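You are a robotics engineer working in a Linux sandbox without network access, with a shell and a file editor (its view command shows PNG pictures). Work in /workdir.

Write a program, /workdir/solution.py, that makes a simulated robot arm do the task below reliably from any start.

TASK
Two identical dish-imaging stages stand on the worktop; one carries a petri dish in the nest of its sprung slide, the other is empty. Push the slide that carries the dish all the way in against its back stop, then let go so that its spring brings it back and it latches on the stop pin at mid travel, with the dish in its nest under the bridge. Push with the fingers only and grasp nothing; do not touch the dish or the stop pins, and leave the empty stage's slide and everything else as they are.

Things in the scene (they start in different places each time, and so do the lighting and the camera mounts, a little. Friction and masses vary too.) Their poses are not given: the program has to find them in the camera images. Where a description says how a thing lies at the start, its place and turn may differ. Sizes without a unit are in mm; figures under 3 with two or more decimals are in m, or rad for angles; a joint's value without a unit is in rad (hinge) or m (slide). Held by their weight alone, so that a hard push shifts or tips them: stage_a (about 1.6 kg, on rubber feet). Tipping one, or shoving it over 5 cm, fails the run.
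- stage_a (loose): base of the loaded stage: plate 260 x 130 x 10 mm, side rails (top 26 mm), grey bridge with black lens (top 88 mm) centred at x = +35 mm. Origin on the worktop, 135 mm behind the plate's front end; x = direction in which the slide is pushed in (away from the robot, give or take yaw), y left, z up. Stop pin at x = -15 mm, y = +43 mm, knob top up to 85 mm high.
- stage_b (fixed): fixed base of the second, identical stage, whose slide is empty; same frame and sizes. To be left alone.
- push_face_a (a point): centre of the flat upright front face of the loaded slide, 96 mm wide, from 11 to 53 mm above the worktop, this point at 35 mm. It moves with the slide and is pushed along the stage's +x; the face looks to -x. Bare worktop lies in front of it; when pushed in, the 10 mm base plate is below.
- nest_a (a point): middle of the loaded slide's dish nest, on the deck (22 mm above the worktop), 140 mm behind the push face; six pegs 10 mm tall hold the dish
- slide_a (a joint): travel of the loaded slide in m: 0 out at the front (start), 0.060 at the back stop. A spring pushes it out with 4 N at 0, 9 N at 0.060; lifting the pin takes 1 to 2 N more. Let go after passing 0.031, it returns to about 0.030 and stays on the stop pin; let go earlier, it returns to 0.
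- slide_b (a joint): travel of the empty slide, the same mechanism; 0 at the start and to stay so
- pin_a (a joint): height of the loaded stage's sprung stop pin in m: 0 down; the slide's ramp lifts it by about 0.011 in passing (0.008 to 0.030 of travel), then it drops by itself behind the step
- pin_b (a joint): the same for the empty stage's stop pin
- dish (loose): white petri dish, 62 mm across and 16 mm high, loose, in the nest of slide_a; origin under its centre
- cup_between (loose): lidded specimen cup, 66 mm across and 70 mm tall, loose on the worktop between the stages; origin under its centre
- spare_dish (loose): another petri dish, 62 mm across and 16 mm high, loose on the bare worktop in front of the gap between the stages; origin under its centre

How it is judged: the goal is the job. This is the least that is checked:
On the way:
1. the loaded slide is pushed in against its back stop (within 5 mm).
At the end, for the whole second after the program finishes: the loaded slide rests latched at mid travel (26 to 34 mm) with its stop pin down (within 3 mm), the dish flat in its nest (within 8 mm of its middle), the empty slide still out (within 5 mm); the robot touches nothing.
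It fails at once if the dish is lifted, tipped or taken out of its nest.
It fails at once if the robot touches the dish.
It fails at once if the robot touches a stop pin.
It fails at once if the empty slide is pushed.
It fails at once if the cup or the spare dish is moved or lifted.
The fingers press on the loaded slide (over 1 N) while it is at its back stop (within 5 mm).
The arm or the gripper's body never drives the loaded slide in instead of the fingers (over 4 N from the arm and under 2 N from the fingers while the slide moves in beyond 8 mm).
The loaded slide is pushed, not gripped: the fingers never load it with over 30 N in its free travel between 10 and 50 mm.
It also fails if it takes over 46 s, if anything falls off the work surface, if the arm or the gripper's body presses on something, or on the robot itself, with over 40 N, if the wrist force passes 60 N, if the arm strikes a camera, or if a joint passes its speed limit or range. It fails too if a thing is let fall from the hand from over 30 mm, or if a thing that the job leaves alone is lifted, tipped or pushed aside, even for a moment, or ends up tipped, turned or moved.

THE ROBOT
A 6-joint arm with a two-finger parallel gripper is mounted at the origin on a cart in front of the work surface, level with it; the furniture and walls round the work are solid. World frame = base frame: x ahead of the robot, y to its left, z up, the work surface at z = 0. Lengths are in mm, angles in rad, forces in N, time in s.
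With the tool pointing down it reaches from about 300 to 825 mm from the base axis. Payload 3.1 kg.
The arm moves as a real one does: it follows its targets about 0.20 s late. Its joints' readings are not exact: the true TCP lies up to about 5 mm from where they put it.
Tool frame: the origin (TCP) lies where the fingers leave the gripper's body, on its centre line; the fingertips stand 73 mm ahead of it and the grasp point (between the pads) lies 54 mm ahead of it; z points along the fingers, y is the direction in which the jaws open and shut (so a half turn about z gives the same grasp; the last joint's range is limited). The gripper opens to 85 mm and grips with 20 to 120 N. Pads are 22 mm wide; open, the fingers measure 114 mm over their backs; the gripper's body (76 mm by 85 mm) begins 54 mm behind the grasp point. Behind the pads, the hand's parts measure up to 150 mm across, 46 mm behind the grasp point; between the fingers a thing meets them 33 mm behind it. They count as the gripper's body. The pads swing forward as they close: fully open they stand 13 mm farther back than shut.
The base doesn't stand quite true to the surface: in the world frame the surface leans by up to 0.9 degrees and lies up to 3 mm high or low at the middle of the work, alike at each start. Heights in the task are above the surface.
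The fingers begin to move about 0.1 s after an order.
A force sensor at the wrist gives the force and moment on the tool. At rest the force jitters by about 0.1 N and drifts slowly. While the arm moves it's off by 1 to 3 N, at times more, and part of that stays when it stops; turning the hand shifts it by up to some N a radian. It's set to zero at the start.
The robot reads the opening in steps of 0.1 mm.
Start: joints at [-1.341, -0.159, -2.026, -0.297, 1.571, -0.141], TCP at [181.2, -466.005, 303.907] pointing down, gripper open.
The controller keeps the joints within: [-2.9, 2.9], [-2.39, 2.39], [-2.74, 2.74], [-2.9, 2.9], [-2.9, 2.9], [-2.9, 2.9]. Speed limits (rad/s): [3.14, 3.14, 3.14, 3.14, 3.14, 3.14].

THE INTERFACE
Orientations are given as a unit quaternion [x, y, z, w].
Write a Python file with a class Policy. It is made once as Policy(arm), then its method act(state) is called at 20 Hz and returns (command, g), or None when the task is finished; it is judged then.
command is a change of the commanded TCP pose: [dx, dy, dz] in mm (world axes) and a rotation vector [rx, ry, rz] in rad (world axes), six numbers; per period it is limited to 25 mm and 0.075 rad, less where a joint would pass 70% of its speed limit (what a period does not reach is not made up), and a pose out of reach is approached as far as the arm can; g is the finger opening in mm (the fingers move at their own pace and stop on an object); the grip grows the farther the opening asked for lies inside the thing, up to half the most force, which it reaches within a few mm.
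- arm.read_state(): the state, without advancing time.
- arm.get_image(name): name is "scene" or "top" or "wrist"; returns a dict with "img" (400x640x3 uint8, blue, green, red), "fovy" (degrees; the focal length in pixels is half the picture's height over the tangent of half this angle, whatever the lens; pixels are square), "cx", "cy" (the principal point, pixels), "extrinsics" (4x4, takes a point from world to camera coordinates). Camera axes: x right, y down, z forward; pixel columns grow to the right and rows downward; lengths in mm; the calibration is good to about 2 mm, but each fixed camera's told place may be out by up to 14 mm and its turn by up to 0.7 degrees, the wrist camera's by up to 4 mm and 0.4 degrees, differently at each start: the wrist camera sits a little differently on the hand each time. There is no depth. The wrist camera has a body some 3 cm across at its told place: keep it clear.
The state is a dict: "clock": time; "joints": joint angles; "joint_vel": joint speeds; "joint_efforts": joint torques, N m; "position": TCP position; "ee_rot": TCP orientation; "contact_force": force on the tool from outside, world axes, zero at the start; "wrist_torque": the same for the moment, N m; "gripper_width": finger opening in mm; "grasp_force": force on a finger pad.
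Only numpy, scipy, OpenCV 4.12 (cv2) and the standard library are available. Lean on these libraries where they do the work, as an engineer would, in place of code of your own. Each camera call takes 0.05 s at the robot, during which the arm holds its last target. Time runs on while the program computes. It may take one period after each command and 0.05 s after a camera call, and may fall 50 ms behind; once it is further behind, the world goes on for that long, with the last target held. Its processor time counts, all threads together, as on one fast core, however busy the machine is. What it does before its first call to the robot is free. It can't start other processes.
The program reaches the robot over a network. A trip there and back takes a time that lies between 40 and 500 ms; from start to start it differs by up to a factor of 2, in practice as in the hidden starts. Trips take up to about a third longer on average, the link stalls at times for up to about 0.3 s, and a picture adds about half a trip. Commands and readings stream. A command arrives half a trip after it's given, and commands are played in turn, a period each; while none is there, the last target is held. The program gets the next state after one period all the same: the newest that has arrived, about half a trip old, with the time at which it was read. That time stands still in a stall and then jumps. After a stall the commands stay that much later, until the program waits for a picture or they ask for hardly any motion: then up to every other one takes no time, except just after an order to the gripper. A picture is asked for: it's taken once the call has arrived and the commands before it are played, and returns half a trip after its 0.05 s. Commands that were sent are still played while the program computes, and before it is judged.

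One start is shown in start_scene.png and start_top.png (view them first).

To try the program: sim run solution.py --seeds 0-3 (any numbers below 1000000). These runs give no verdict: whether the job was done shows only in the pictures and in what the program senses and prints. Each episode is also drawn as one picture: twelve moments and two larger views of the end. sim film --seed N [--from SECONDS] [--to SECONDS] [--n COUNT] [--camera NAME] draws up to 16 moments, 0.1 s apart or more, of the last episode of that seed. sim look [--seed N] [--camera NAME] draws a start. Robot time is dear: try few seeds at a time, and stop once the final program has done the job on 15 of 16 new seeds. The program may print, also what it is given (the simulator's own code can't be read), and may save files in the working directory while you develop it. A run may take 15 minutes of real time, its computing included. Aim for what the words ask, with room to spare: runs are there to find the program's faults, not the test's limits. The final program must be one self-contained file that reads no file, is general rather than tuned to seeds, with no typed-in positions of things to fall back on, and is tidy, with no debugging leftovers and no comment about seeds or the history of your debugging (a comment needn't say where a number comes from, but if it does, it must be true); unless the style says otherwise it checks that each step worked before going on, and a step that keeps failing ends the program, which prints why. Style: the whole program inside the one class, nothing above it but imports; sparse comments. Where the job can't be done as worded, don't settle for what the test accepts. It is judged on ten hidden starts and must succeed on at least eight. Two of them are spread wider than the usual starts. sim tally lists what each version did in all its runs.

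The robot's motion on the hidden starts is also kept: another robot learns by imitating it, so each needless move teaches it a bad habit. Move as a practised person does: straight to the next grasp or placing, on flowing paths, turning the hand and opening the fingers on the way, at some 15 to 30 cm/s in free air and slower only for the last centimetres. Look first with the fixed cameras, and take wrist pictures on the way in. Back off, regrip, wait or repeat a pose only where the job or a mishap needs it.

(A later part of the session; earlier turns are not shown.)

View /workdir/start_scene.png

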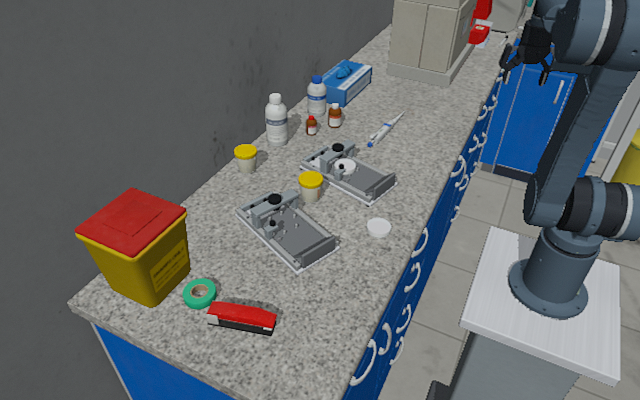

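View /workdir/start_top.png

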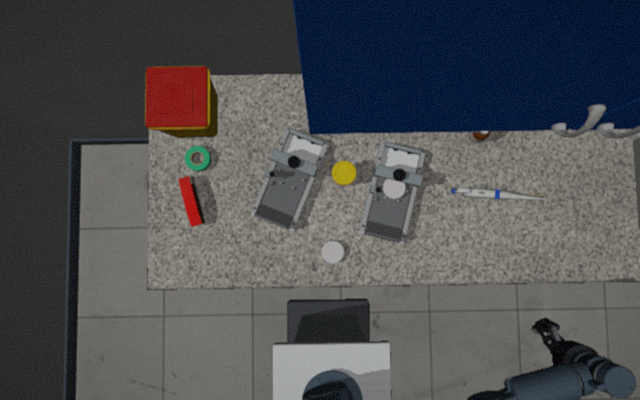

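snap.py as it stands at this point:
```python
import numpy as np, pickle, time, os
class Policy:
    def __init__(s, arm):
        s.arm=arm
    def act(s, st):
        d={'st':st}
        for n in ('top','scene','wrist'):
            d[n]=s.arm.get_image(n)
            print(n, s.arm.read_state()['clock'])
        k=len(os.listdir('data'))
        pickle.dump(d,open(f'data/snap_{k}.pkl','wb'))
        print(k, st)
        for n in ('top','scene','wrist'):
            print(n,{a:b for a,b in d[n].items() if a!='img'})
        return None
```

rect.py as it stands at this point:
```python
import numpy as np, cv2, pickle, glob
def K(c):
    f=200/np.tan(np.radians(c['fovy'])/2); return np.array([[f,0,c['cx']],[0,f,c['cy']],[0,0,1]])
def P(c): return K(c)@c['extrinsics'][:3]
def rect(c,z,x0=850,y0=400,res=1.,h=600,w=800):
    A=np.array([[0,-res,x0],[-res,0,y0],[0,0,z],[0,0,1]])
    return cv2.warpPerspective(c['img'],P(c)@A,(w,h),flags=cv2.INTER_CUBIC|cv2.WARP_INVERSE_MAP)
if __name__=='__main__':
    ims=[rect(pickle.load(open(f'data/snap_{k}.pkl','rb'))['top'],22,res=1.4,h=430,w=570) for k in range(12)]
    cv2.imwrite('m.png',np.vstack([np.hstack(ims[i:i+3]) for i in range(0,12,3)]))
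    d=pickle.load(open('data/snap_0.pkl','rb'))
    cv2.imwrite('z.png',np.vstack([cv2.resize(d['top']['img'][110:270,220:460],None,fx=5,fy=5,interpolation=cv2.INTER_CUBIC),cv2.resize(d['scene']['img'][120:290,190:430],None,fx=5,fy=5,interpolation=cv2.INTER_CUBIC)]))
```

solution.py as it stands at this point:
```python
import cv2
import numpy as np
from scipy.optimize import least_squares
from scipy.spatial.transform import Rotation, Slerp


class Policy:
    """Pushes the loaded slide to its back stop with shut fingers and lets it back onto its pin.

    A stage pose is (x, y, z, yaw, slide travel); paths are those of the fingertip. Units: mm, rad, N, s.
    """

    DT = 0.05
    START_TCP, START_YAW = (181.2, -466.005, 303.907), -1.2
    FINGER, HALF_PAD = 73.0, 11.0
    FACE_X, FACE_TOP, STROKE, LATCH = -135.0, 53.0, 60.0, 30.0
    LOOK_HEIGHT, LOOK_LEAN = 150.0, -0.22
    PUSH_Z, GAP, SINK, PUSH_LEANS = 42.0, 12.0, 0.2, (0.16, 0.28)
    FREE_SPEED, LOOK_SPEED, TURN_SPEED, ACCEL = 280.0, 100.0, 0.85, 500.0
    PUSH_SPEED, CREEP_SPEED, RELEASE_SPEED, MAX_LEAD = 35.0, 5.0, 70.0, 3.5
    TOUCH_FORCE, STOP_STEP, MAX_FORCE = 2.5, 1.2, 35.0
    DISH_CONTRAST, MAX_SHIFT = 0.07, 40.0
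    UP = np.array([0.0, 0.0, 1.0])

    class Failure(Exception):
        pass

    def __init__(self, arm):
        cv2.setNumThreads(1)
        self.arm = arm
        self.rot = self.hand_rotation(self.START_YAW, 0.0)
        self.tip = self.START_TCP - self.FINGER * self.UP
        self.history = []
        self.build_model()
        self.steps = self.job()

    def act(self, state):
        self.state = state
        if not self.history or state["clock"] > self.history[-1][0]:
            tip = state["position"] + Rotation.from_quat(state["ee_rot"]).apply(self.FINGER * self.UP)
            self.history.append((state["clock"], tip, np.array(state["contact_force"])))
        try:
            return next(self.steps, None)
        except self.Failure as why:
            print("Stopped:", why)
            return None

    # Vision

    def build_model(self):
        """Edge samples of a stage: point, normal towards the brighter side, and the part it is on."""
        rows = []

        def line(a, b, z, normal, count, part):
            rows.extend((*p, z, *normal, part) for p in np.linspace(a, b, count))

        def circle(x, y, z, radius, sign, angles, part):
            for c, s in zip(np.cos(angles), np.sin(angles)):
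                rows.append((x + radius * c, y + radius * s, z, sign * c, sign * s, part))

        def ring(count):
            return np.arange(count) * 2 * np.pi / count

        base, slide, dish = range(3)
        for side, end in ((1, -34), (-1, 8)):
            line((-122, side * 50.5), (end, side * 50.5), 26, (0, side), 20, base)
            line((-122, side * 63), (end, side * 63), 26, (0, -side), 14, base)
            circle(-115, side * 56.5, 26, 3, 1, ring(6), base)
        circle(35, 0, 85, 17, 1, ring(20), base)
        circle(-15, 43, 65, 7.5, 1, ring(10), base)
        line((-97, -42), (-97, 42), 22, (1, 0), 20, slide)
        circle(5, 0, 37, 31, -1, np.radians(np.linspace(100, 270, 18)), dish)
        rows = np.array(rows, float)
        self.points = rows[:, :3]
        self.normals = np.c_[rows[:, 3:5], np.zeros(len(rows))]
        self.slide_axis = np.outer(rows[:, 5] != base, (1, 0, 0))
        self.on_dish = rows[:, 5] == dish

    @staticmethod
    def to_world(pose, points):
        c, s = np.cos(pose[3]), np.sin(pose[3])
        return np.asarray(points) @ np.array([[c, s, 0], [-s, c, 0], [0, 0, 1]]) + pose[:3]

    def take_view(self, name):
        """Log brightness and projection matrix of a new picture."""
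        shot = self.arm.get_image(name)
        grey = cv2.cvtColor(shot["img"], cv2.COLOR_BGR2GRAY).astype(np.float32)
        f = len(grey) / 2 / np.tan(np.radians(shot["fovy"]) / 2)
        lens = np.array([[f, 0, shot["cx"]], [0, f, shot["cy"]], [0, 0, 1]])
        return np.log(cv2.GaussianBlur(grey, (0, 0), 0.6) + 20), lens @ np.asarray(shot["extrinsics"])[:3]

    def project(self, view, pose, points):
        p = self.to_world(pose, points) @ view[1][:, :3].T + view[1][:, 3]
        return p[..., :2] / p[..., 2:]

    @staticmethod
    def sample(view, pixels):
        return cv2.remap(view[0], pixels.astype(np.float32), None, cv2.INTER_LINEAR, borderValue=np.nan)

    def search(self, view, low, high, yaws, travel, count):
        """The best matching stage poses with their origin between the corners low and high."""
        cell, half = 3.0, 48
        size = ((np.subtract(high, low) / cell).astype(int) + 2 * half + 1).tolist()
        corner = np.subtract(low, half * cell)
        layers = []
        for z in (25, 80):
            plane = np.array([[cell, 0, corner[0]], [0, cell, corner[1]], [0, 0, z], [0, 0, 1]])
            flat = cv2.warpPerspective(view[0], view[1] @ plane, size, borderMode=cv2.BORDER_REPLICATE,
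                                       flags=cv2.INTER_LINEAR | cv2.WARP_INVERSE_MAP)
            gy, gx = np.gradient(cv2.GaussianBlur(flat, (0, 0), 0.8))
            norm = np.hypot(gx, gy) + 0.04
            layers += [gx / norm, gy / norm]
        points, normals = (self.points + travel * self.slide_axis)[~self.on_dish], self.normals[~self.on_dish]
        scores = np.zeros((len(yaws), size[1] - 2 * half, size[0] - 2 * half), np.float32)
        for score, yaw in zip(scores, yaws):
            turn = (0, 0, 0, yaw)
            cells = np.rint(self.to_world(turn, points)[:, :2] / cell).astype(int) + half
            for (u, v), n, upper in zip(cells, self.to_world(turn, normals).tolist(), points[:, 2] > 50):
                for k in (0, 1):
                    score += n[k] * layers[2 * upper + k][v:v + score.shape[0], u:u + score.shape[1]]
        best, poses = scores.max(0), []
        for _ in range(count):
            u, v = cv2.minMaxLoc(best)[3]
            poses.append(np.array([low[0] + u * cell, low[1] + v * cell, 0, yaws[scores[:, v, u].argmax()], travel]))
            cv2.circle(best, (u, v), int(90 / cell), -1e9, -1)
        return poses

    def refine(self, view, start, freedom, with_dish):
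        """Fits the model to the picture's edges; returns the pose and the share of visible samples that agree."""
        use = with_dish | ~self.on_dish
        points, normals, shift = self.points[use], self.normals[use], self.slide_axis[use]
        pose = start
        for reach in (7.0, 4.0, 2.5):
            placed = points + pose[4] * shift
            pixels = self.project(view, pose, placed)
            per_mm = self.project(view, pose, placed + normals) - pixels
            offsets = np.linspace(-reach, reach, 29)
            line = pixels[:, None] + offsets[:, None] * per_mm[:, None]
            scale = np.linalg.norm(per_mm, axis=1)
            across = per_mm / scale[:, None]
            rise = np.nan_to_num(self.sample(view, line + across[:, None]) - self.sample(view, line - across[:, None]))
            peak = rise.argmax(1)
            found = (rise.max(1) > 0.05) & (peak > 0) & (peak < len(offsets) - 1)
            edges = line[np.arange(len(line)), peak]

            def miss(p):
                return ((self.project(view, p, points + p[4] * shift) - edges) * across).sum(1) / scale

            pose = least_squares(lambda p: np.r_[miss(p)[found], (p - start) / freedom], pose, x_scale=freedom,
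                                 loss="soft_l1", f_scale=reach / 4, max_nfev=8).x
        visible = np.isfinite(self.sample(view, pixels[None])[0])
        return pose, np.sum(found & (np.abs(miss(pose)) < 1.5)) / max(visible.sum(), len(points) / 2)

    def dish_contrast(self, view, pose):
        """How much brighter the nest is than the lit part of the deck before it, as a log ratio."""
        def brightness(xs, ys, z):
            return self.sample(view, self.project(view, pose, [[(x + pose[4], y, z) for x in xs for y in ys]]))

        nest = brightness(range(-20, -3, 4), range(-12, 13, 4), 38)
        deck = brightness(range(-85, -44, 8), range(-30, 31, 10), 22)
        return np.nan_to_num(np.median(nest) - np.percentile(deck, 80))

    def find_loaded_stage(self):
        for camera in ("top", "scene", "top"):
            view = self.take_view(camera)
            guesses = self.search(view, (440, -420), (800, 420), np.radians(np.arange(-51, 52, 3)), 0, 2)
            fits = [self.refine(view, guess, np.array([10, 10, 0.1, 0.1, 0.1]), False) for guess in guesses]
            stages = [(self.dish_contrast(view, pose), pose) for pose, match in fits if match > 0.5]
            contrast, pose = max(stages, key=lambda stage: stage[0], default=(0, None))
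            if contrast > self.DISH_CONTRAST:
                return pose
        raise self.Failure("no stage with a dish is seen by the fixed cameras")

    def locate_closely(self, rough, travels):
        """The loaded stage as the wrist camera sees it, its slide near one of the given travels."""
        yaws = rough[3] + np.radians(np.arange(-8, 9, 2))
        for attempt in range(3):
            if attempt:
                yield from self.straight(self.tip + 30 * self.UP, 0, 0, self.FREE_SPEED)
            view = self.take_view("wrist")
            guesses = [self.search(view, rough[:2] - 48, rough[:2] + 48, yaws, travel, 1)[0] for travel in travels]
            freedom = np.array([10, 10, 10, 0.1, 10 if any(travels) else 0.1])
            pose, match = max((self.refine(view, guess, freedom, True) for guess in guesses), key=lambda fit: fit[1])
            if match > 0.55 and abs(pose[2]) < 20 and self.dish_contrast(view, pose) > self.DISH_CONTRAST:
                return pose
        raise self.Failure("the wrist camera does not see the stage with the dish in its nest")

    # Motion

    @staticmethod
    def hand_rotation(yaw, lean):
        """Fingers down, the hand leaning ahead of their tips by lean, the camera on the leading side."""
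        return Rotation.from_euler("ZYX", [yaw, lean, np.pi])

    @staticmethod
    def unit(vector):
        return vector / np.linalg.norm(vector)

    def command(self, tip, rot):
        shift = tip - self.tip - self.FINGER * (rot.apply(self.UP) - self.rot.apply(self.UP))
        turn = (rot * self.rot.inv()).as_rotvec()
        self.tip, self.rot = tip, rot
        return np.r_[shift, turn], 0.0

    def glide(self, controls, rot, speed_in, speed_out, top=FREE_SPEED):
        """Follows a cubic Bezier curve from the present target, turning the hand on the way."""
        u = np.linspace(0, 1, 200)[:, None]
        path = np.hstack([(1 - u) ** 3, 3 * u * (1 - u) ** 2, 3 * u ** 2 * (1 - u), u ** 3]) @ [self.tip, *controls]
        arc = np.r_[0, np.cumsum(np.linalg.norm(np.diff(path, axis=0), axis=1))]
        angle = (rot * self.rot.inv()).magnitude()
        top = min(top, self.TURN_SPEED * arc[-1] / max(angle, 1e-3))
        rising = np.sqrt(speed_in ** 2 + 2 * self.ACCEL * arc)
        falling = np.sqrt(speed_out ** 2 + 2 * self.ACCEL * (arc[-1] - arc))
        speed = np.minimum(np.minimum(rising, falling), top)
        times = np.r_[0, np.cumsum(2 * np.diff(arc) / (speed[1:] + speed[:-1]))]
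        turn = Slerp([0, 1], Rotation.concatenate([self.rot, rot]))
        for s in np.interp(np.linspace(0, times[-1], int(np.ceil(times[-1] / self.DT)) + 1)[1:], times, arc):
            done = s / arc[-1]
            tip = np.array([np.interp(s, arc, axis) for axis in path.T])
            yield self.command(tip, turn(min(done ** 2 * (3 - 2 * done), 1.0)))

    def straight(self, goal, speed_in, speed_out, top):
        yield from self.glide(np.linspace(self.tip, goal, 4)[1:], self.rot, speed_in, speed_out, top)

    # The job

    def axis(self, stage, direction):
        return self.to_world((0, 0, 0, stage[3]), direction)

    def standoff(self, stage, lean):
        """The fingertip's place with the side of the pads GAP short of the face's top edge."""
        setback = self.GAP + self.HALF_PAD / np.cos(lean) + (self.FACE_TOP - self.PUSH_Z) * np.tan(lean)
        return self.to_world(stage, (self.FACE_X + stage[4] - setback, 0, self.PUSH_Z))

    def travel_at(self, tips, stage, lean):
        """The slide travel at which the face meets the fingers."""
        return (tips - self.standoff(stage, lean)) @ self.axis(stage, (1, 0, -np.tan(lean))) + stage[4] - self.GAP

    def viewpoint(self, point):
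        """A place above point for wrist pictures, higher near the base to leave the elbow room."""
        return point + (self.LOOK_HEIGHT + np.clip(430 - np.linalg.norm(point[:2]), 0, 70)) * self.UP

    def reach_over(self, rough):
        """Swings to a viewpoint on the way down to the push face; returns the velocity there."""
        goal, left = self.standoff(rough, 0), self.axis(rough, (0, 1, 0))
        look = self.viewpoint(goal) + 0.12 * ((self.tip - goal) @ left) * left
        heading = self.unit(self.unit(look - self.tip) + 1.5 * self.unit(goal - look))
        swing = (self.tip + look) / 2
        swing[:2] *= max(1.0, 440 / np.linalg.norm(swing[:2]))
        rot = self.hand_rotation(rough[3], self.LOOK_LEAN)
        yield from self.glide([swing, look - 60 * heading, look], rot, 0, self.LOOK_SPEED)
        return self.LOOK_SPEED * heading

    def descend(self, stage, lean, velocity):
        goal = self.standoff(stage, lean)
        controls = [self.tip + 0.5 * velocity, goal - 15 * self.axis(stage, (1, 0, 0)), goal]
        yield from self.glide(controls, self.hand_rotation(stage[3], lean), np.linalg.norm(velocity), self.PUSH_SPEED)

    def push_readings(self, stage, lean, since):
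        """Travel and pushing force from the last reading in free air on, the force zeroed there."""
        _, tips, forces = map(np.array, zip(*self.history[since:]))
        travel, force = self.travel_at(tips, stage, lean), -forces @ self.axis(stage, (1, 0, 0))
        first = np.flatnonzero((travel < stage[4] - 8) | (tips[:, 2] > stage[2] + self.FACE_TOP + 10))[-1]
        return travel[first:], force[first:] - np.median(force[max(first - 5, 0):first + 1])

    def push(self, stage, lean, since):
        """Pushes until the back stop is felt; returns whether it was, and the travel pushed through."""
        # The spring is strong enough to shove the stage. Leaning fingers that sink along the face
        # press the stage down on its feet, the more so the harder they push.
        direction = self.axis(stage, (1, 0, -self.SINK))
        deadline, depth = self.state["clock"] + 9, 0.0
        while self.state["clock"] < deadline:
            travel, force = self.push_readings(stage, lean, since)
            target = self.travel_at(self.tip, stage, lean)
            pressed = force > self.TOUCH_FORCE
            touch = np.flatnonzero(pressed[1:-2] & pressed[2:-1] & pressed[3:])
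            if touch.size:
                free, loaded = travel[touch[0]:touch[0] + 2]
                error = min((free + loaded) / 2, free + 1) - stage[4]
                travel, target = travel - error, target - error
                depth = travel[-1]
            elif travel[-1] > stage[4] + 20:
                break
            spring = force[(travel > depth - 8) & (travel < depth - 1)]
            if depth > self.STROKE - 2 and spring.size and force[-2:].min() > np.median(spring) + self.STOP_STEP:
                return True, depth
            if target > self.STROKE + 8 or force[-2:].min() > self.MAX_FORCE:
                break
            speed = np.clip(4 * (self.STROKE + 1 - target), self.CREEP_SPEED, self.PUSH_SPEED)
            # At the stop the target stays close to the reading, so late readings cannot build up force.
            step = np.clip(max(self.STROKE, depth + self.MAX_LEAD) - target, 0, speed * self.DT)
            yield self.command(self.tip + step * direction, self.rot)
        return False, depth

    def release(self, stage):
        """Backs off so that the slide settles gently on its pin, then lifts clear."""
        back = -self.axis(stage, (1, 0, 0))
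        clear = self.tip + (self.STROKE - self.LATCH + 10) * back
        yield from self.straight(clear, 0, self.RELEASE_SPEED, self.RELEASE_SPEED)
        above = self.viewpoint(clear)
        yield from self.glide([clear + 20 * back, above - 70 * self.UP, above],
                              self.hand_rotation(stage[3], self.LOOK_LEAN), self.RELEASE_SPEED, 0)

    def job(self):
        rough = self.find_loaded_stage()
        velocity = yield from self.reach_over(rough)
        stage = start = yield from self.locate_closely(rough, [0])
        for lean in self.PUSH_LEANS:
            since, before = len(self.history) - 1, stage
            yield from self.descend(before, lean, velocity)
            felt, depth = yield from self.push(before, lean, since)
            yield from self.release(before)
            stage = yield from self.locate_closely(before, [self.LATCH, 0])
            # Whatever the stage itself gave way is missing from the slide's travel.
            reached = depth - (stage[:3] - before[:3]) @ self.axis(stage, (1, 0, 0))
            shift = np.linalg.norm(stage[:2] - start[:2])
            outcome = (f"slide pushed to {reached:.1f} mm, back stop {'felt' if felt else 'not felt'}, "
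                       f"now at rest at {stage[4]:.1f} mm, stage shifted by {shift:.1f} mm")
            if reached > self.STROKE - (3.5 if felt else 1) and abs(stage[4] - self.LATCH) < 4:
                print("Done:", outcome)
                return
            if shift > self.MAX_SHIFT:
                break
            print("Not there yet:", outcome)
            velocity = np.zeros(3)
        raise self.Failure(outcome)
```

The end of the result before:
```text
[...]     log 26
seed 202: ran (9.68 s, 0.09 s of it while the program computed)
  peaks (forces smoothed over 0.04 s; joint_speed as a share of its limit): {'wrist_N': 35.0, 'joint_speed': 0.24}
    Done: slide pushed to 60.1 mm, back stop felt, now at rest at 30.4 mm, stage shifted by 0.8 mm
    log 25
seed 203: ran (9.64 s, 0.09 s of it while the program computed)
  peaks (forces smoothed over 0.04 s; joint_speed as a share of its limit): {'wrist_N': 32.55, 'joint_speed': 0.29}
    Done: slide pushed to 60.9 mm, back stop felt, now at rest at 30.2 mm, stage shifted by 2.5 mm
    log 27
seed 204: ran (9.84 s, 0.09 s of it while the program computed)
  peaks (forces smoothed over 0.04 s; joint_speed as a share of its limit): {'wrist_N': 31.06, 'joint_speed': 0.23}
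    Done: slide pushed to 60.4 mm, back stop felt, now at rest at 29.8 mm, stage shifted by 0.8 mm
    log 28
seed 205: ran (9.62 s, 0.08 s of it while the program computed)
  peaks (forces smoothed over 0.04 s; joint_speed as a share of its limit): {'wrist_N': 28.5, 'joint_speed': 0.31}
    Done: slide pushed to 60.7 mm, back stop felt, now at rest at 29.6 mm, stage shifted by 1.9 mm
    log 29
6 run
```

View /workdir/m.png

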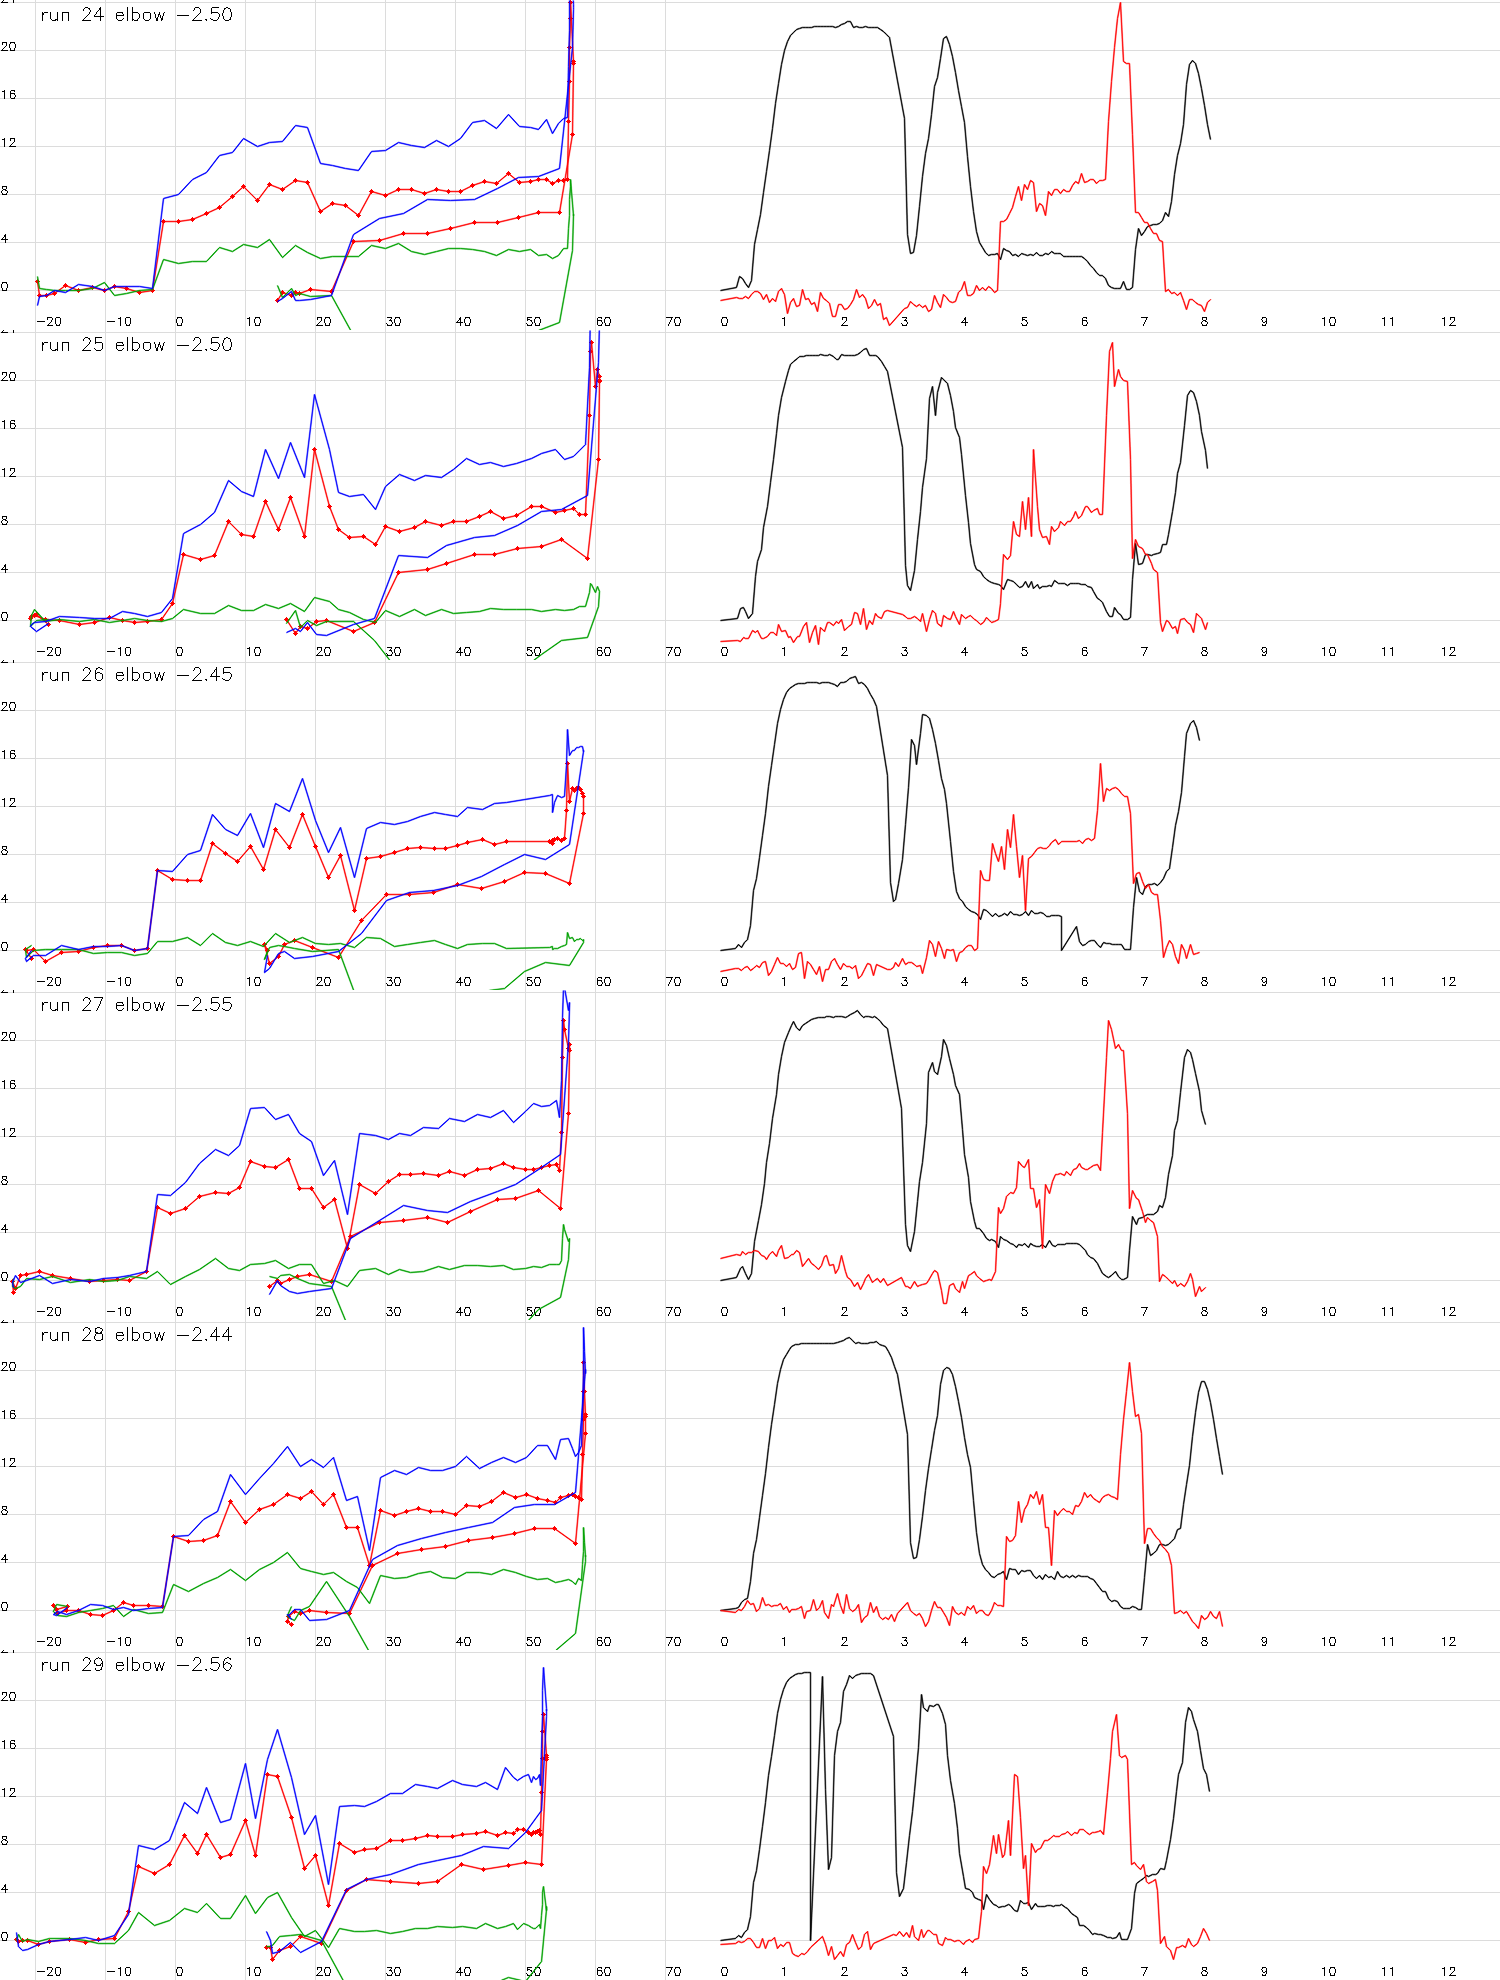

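```bash
cd /workdir; python3 - <<'E'
s=open('solution.py').read()
s=s.replace('''    PUSH_SPEED, CREEP_SPEED, RELEASE_SPEED, MAX_LEAD = 35.0, 5.0, 70.0, 3.5
''','''    PUSH_SPEED, CREEP_SPEED, RELEASE_SPEED = 30.0, 5.0, 70.0
    MAX_LEAD, MAX_STRAY, MAX_SHIFT = 3.5, 20.0, 40.0
''').replace("DISH_CONTRAST, MAX_SHIFT = 0.07, 40.0","DISH_CONTRAST = 0.07")
s=s.replace('''            if target > self.STROKE + 8 or force[-2:].min() > self.MAX_FORCE:
                break
''','''            stray = np.linalg.norm(np.cross(self.history[-1][1] - self.tip, self.unit(direction)))
            if target > self.STROKE + 8 or force[-2:].min() > self.MAX_FORCE or (depth and stray > self.MAX_STRAY):
                break
''')
open('solution.py','w').write(s)
E
python3 - <<'E'
import pickle,numpy as np
from solution import Policy
np.set_printoptions(precision=2,suppress=True)
class A:
    def get_image(s,n):
        c=dict(s.d[n])
        if n=='top' and s.cut:
            im=c['img'].copy(); im[:s.cut]=(70,35,0); c['img']=im
        s.last=n; return c
a=A(); p=Policy(a)
for k in range(12):
    a.d=pickle.load(open(f'data/snap_{k}.pkl','rb')); o=[]
    for a.cut in (0,165,180,400):
        try: r=p.find_loaded_stage(); o.append(f'{a.last[:3]} {r[0]:.0f} {r[1]:.0f} {np.degrees(r[3]):.0f}')
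        except p.Failure: o.append('fail')
    print(k,o)
E
sim run solution.py --seeds 1000-1007 | grep -v -e printed
```

```text
0 ['top 638 201 -12', 'top 638 201 -12', 'sce 618 201 -11', 'sce 618 201 -11']
1 ['top 618 -135 27', 'top 618 -135 27', 'fail', 'fail']
2 ['top 587 -164 12', 'top 588 -164 12', 'top 588 -165 12', 'sce 593 -147 12']
3 ['top 625 112 -30', 'top 625 113 -29', 'top 625 113 -29', 'fail']
4 ['top 596 181 -7', 'top 596 181 -7', 'top 596 181 -7', 'sce 603 180 -6']
5 ['top 638 173 -12', 'top 638 173 -12', 'sce 654 183 -11', 'sce 654 183 -11']
6 ['top 645 -170 -8', 'top 645 -170 -8', 'sce 661 -173 -8', 'sce 661 -173 -8']
7 ['top 557 -56 3', 'top 557 -56 3', 'top 557 -56 3', 'sce 536 -40 3']
8 ['top 589 129 -4', 'top 589 129 -4', 'top 589 130 -4', 'sce 603 129 -4']
9 ['top 563 114 -14', 'top 563 114 -14', 'top 564 114 -14', 'sce 562 117 -14']
10 ['top 617 -48 12', 'top 617 -48 12', 'top 617 -47 12', 'sce 594 -36 13']
11 ['top 554 113 -17', 'top 554 113 -17', 'top 554 113 -17', 'sce 566 115 -17']
seed 1000: ran (9.13 s, 0.09 s of it while the program computed)
  peaks (forces smoothed over 0.04 s; joint_speed as a share of its limit): {'wrist_N': 32.71, 'joint_speed': 0.25}
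    Done: slide pushed to 60.6 mm, back stop felt, now at rest at 30.3 mm, stage shifted by 1.0 mm
seed 1001: ran (10.32 s, 0.08 s of it while the program computed)
  peaks (forces smoothed over 0.04 s; joint_speed as a share of its limit): {'wrist_N': 39.37, 'joint_speed': 0.27}
    Done: slide pushed to 61.8 mm, back stop felt, now at rest at 30.0 mm, stage shifted by 2.0 mm
seed 1002: ran (1.97 s, 0.27 s of it while the program computed)
  peaks (forces smoothed over 0.04 s; joint_speed as a share of its limit): {'wrist_N': 1.32, 'joint_speed': 0.01}
    Stopped: no stage with a dish is seen by the fixed cameras
seed 1003: ran (9.72 s, 0.09 s of it while the program computed)
  peaks (forces smoothed over 0.04 s; joint_speed as a share of its limit): {'wrist_N': 19.01, 'joint_speed': 0.24}
    Done: slide pushed to 59.8 mm, back stop felt, now at rest at 30.3 mm, stage shifted by 1.2 mm
seed 1004: ran (10.28 s, 0.09 s of it while the program computed)
  peaks (forces smoothed over 0.04 s; joint_speed as a share of its limit): {'wrist_N': 26.7, 'joint_speed': 0.29}
    Done: slide pushed to 60.9 mm, back stop felt, now at rest at 30.2 mm, stage shifted by 1.0 mm
seed 1005: ran (10.01 s, 0.09 s of it while the program computed)
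  peaks (forces smoothed over 0.04 s; joint_speed as a share of its limit): {'wrist_N': 35.44, 'joint_speed': 0.23}
    Done: slide pushed to 62.7 mm, back stop felt, now at rest at 30.3 mm, stage shifted by 3.0 mm
seed 1006: ran (8.81 s, 0.08 s of it while the program computed)
  peaks (forces smoothed over 0.04 s; joint_speed as a share of its limit): {'wrist_N': 35.14, 'joint_speed': 0.21}
    Done: slide pushed to 63.3 mm, back stop felt, now at rest at 30.3 mm, stage shifted by 2.1 mm
seed 1007: ran (8.91 s, 0.08 s of it while the program computed)
  peaks (forces smoothed over 0.04 s; joint_speed as a share of its limit): {'wrist_N': 34.43, 'joint_speed': 0.24}
    Done: slide pushed to 62.5 mm, back stop felt, now at rest at 30.2 mm, stage shifted by 1.3 mm
seed 1000 drawn, picture: /workdir/pics/film_51_1000.png
seed 1001 drawn, picture: /workdir/pics/film_51_1001.png
seed 1003 drawn, picture: /workdir/pics/film_51_1003.png
seed 1004 drawn, picture: /workdir/pics/film_51_1004.png
seed 1005 drawn, picture: /workdir/pics/film_51_1005.png
seed 1006 drawn, picture: /workdir/pics/film_51_1006.png
seed 1007 drawn, picture: /workdir/pics/film_51_1007.png
8 run
```

```bash
cd /workdir; n=$(ls data | wc -l); sim run snap.py --seeds 1002 | head -1; cp data/snap_$n.pkl data/snap_12.pkl; python3 - <<'E'
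import pickle,numpy as np,cv2
from solution import Policy
np.set_printoptions(precision=2,suppress=True)
class A:
    def get_image(s,n): return s.d[n]
a=A(); p=Policy(a); a.d=pickle.load(open('data/snap_12.pkl','rb')); ims=[]
for cam,(y,x) in(('top',(100,200)),('scene',(110,190))):
    v=p.take_view(cam); im=cv2.resize(a.d[cam]['img'],None,fx=5,fy=5,interpolation=cv2.INTER_CUBIC)
    for q in p.search(v,(440,-420),(800,420),np.radians(np.arange(-51,52,3)),0,3):
        r,f=p.refine(v,q,np.array([10,10,.1,.1,.1]),False); print(cam,q,r,f,p.dish_contrast(v,r))
        if f>.4:
            for u in p.project(v,r,p.points): cv2.circle(im,tuple(((u+.5)*5).astype(int).tolist()),1,(0,0,255),-1)
    ims.append(im[y*5:y*5+900,x*5:x*5+1300])
cv2.imwrite('z.png',np.vstack(ims))
E
```

View /workdir/z.png

View /workdir/pics/film_51_1001.png

```text
seed 1002: ran (1.69 s)
top [587.   150.     0.    -0.16   0.  ] [587.23 150.7    0.    -0.13   0.01] 0.5153846153846153 -0.31573677
top [ 632.  -210.     0.    -0.1    0. ] [ 631.   -209.51    0.     -0.12    0.  ] 0.4307692307692308 0.48946905
top [734. 120.   0.   0.   0.] [738.26 122.41  -0.     0.03   0.01] 0.23846153846153847 -0.25324392
scene [572.  174.    0.   -0.1   0. ] [569.02 175.45  -0.01  -0.12  -0.  ] 0.5384615384615384 -0.30053902
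scene [ 599.  -159.     0.    -0.1    0. ] [ 595.03 -154.95    0.     -0.12   -0.  ] 0.2846153846153846 -0.10771942
scene [ 635.   -306.      0.     -0.84    0.  ] [ 634.08 -305.05    0.     -0.86   -0.01] 0.17692307692307693 -0.09365511
```

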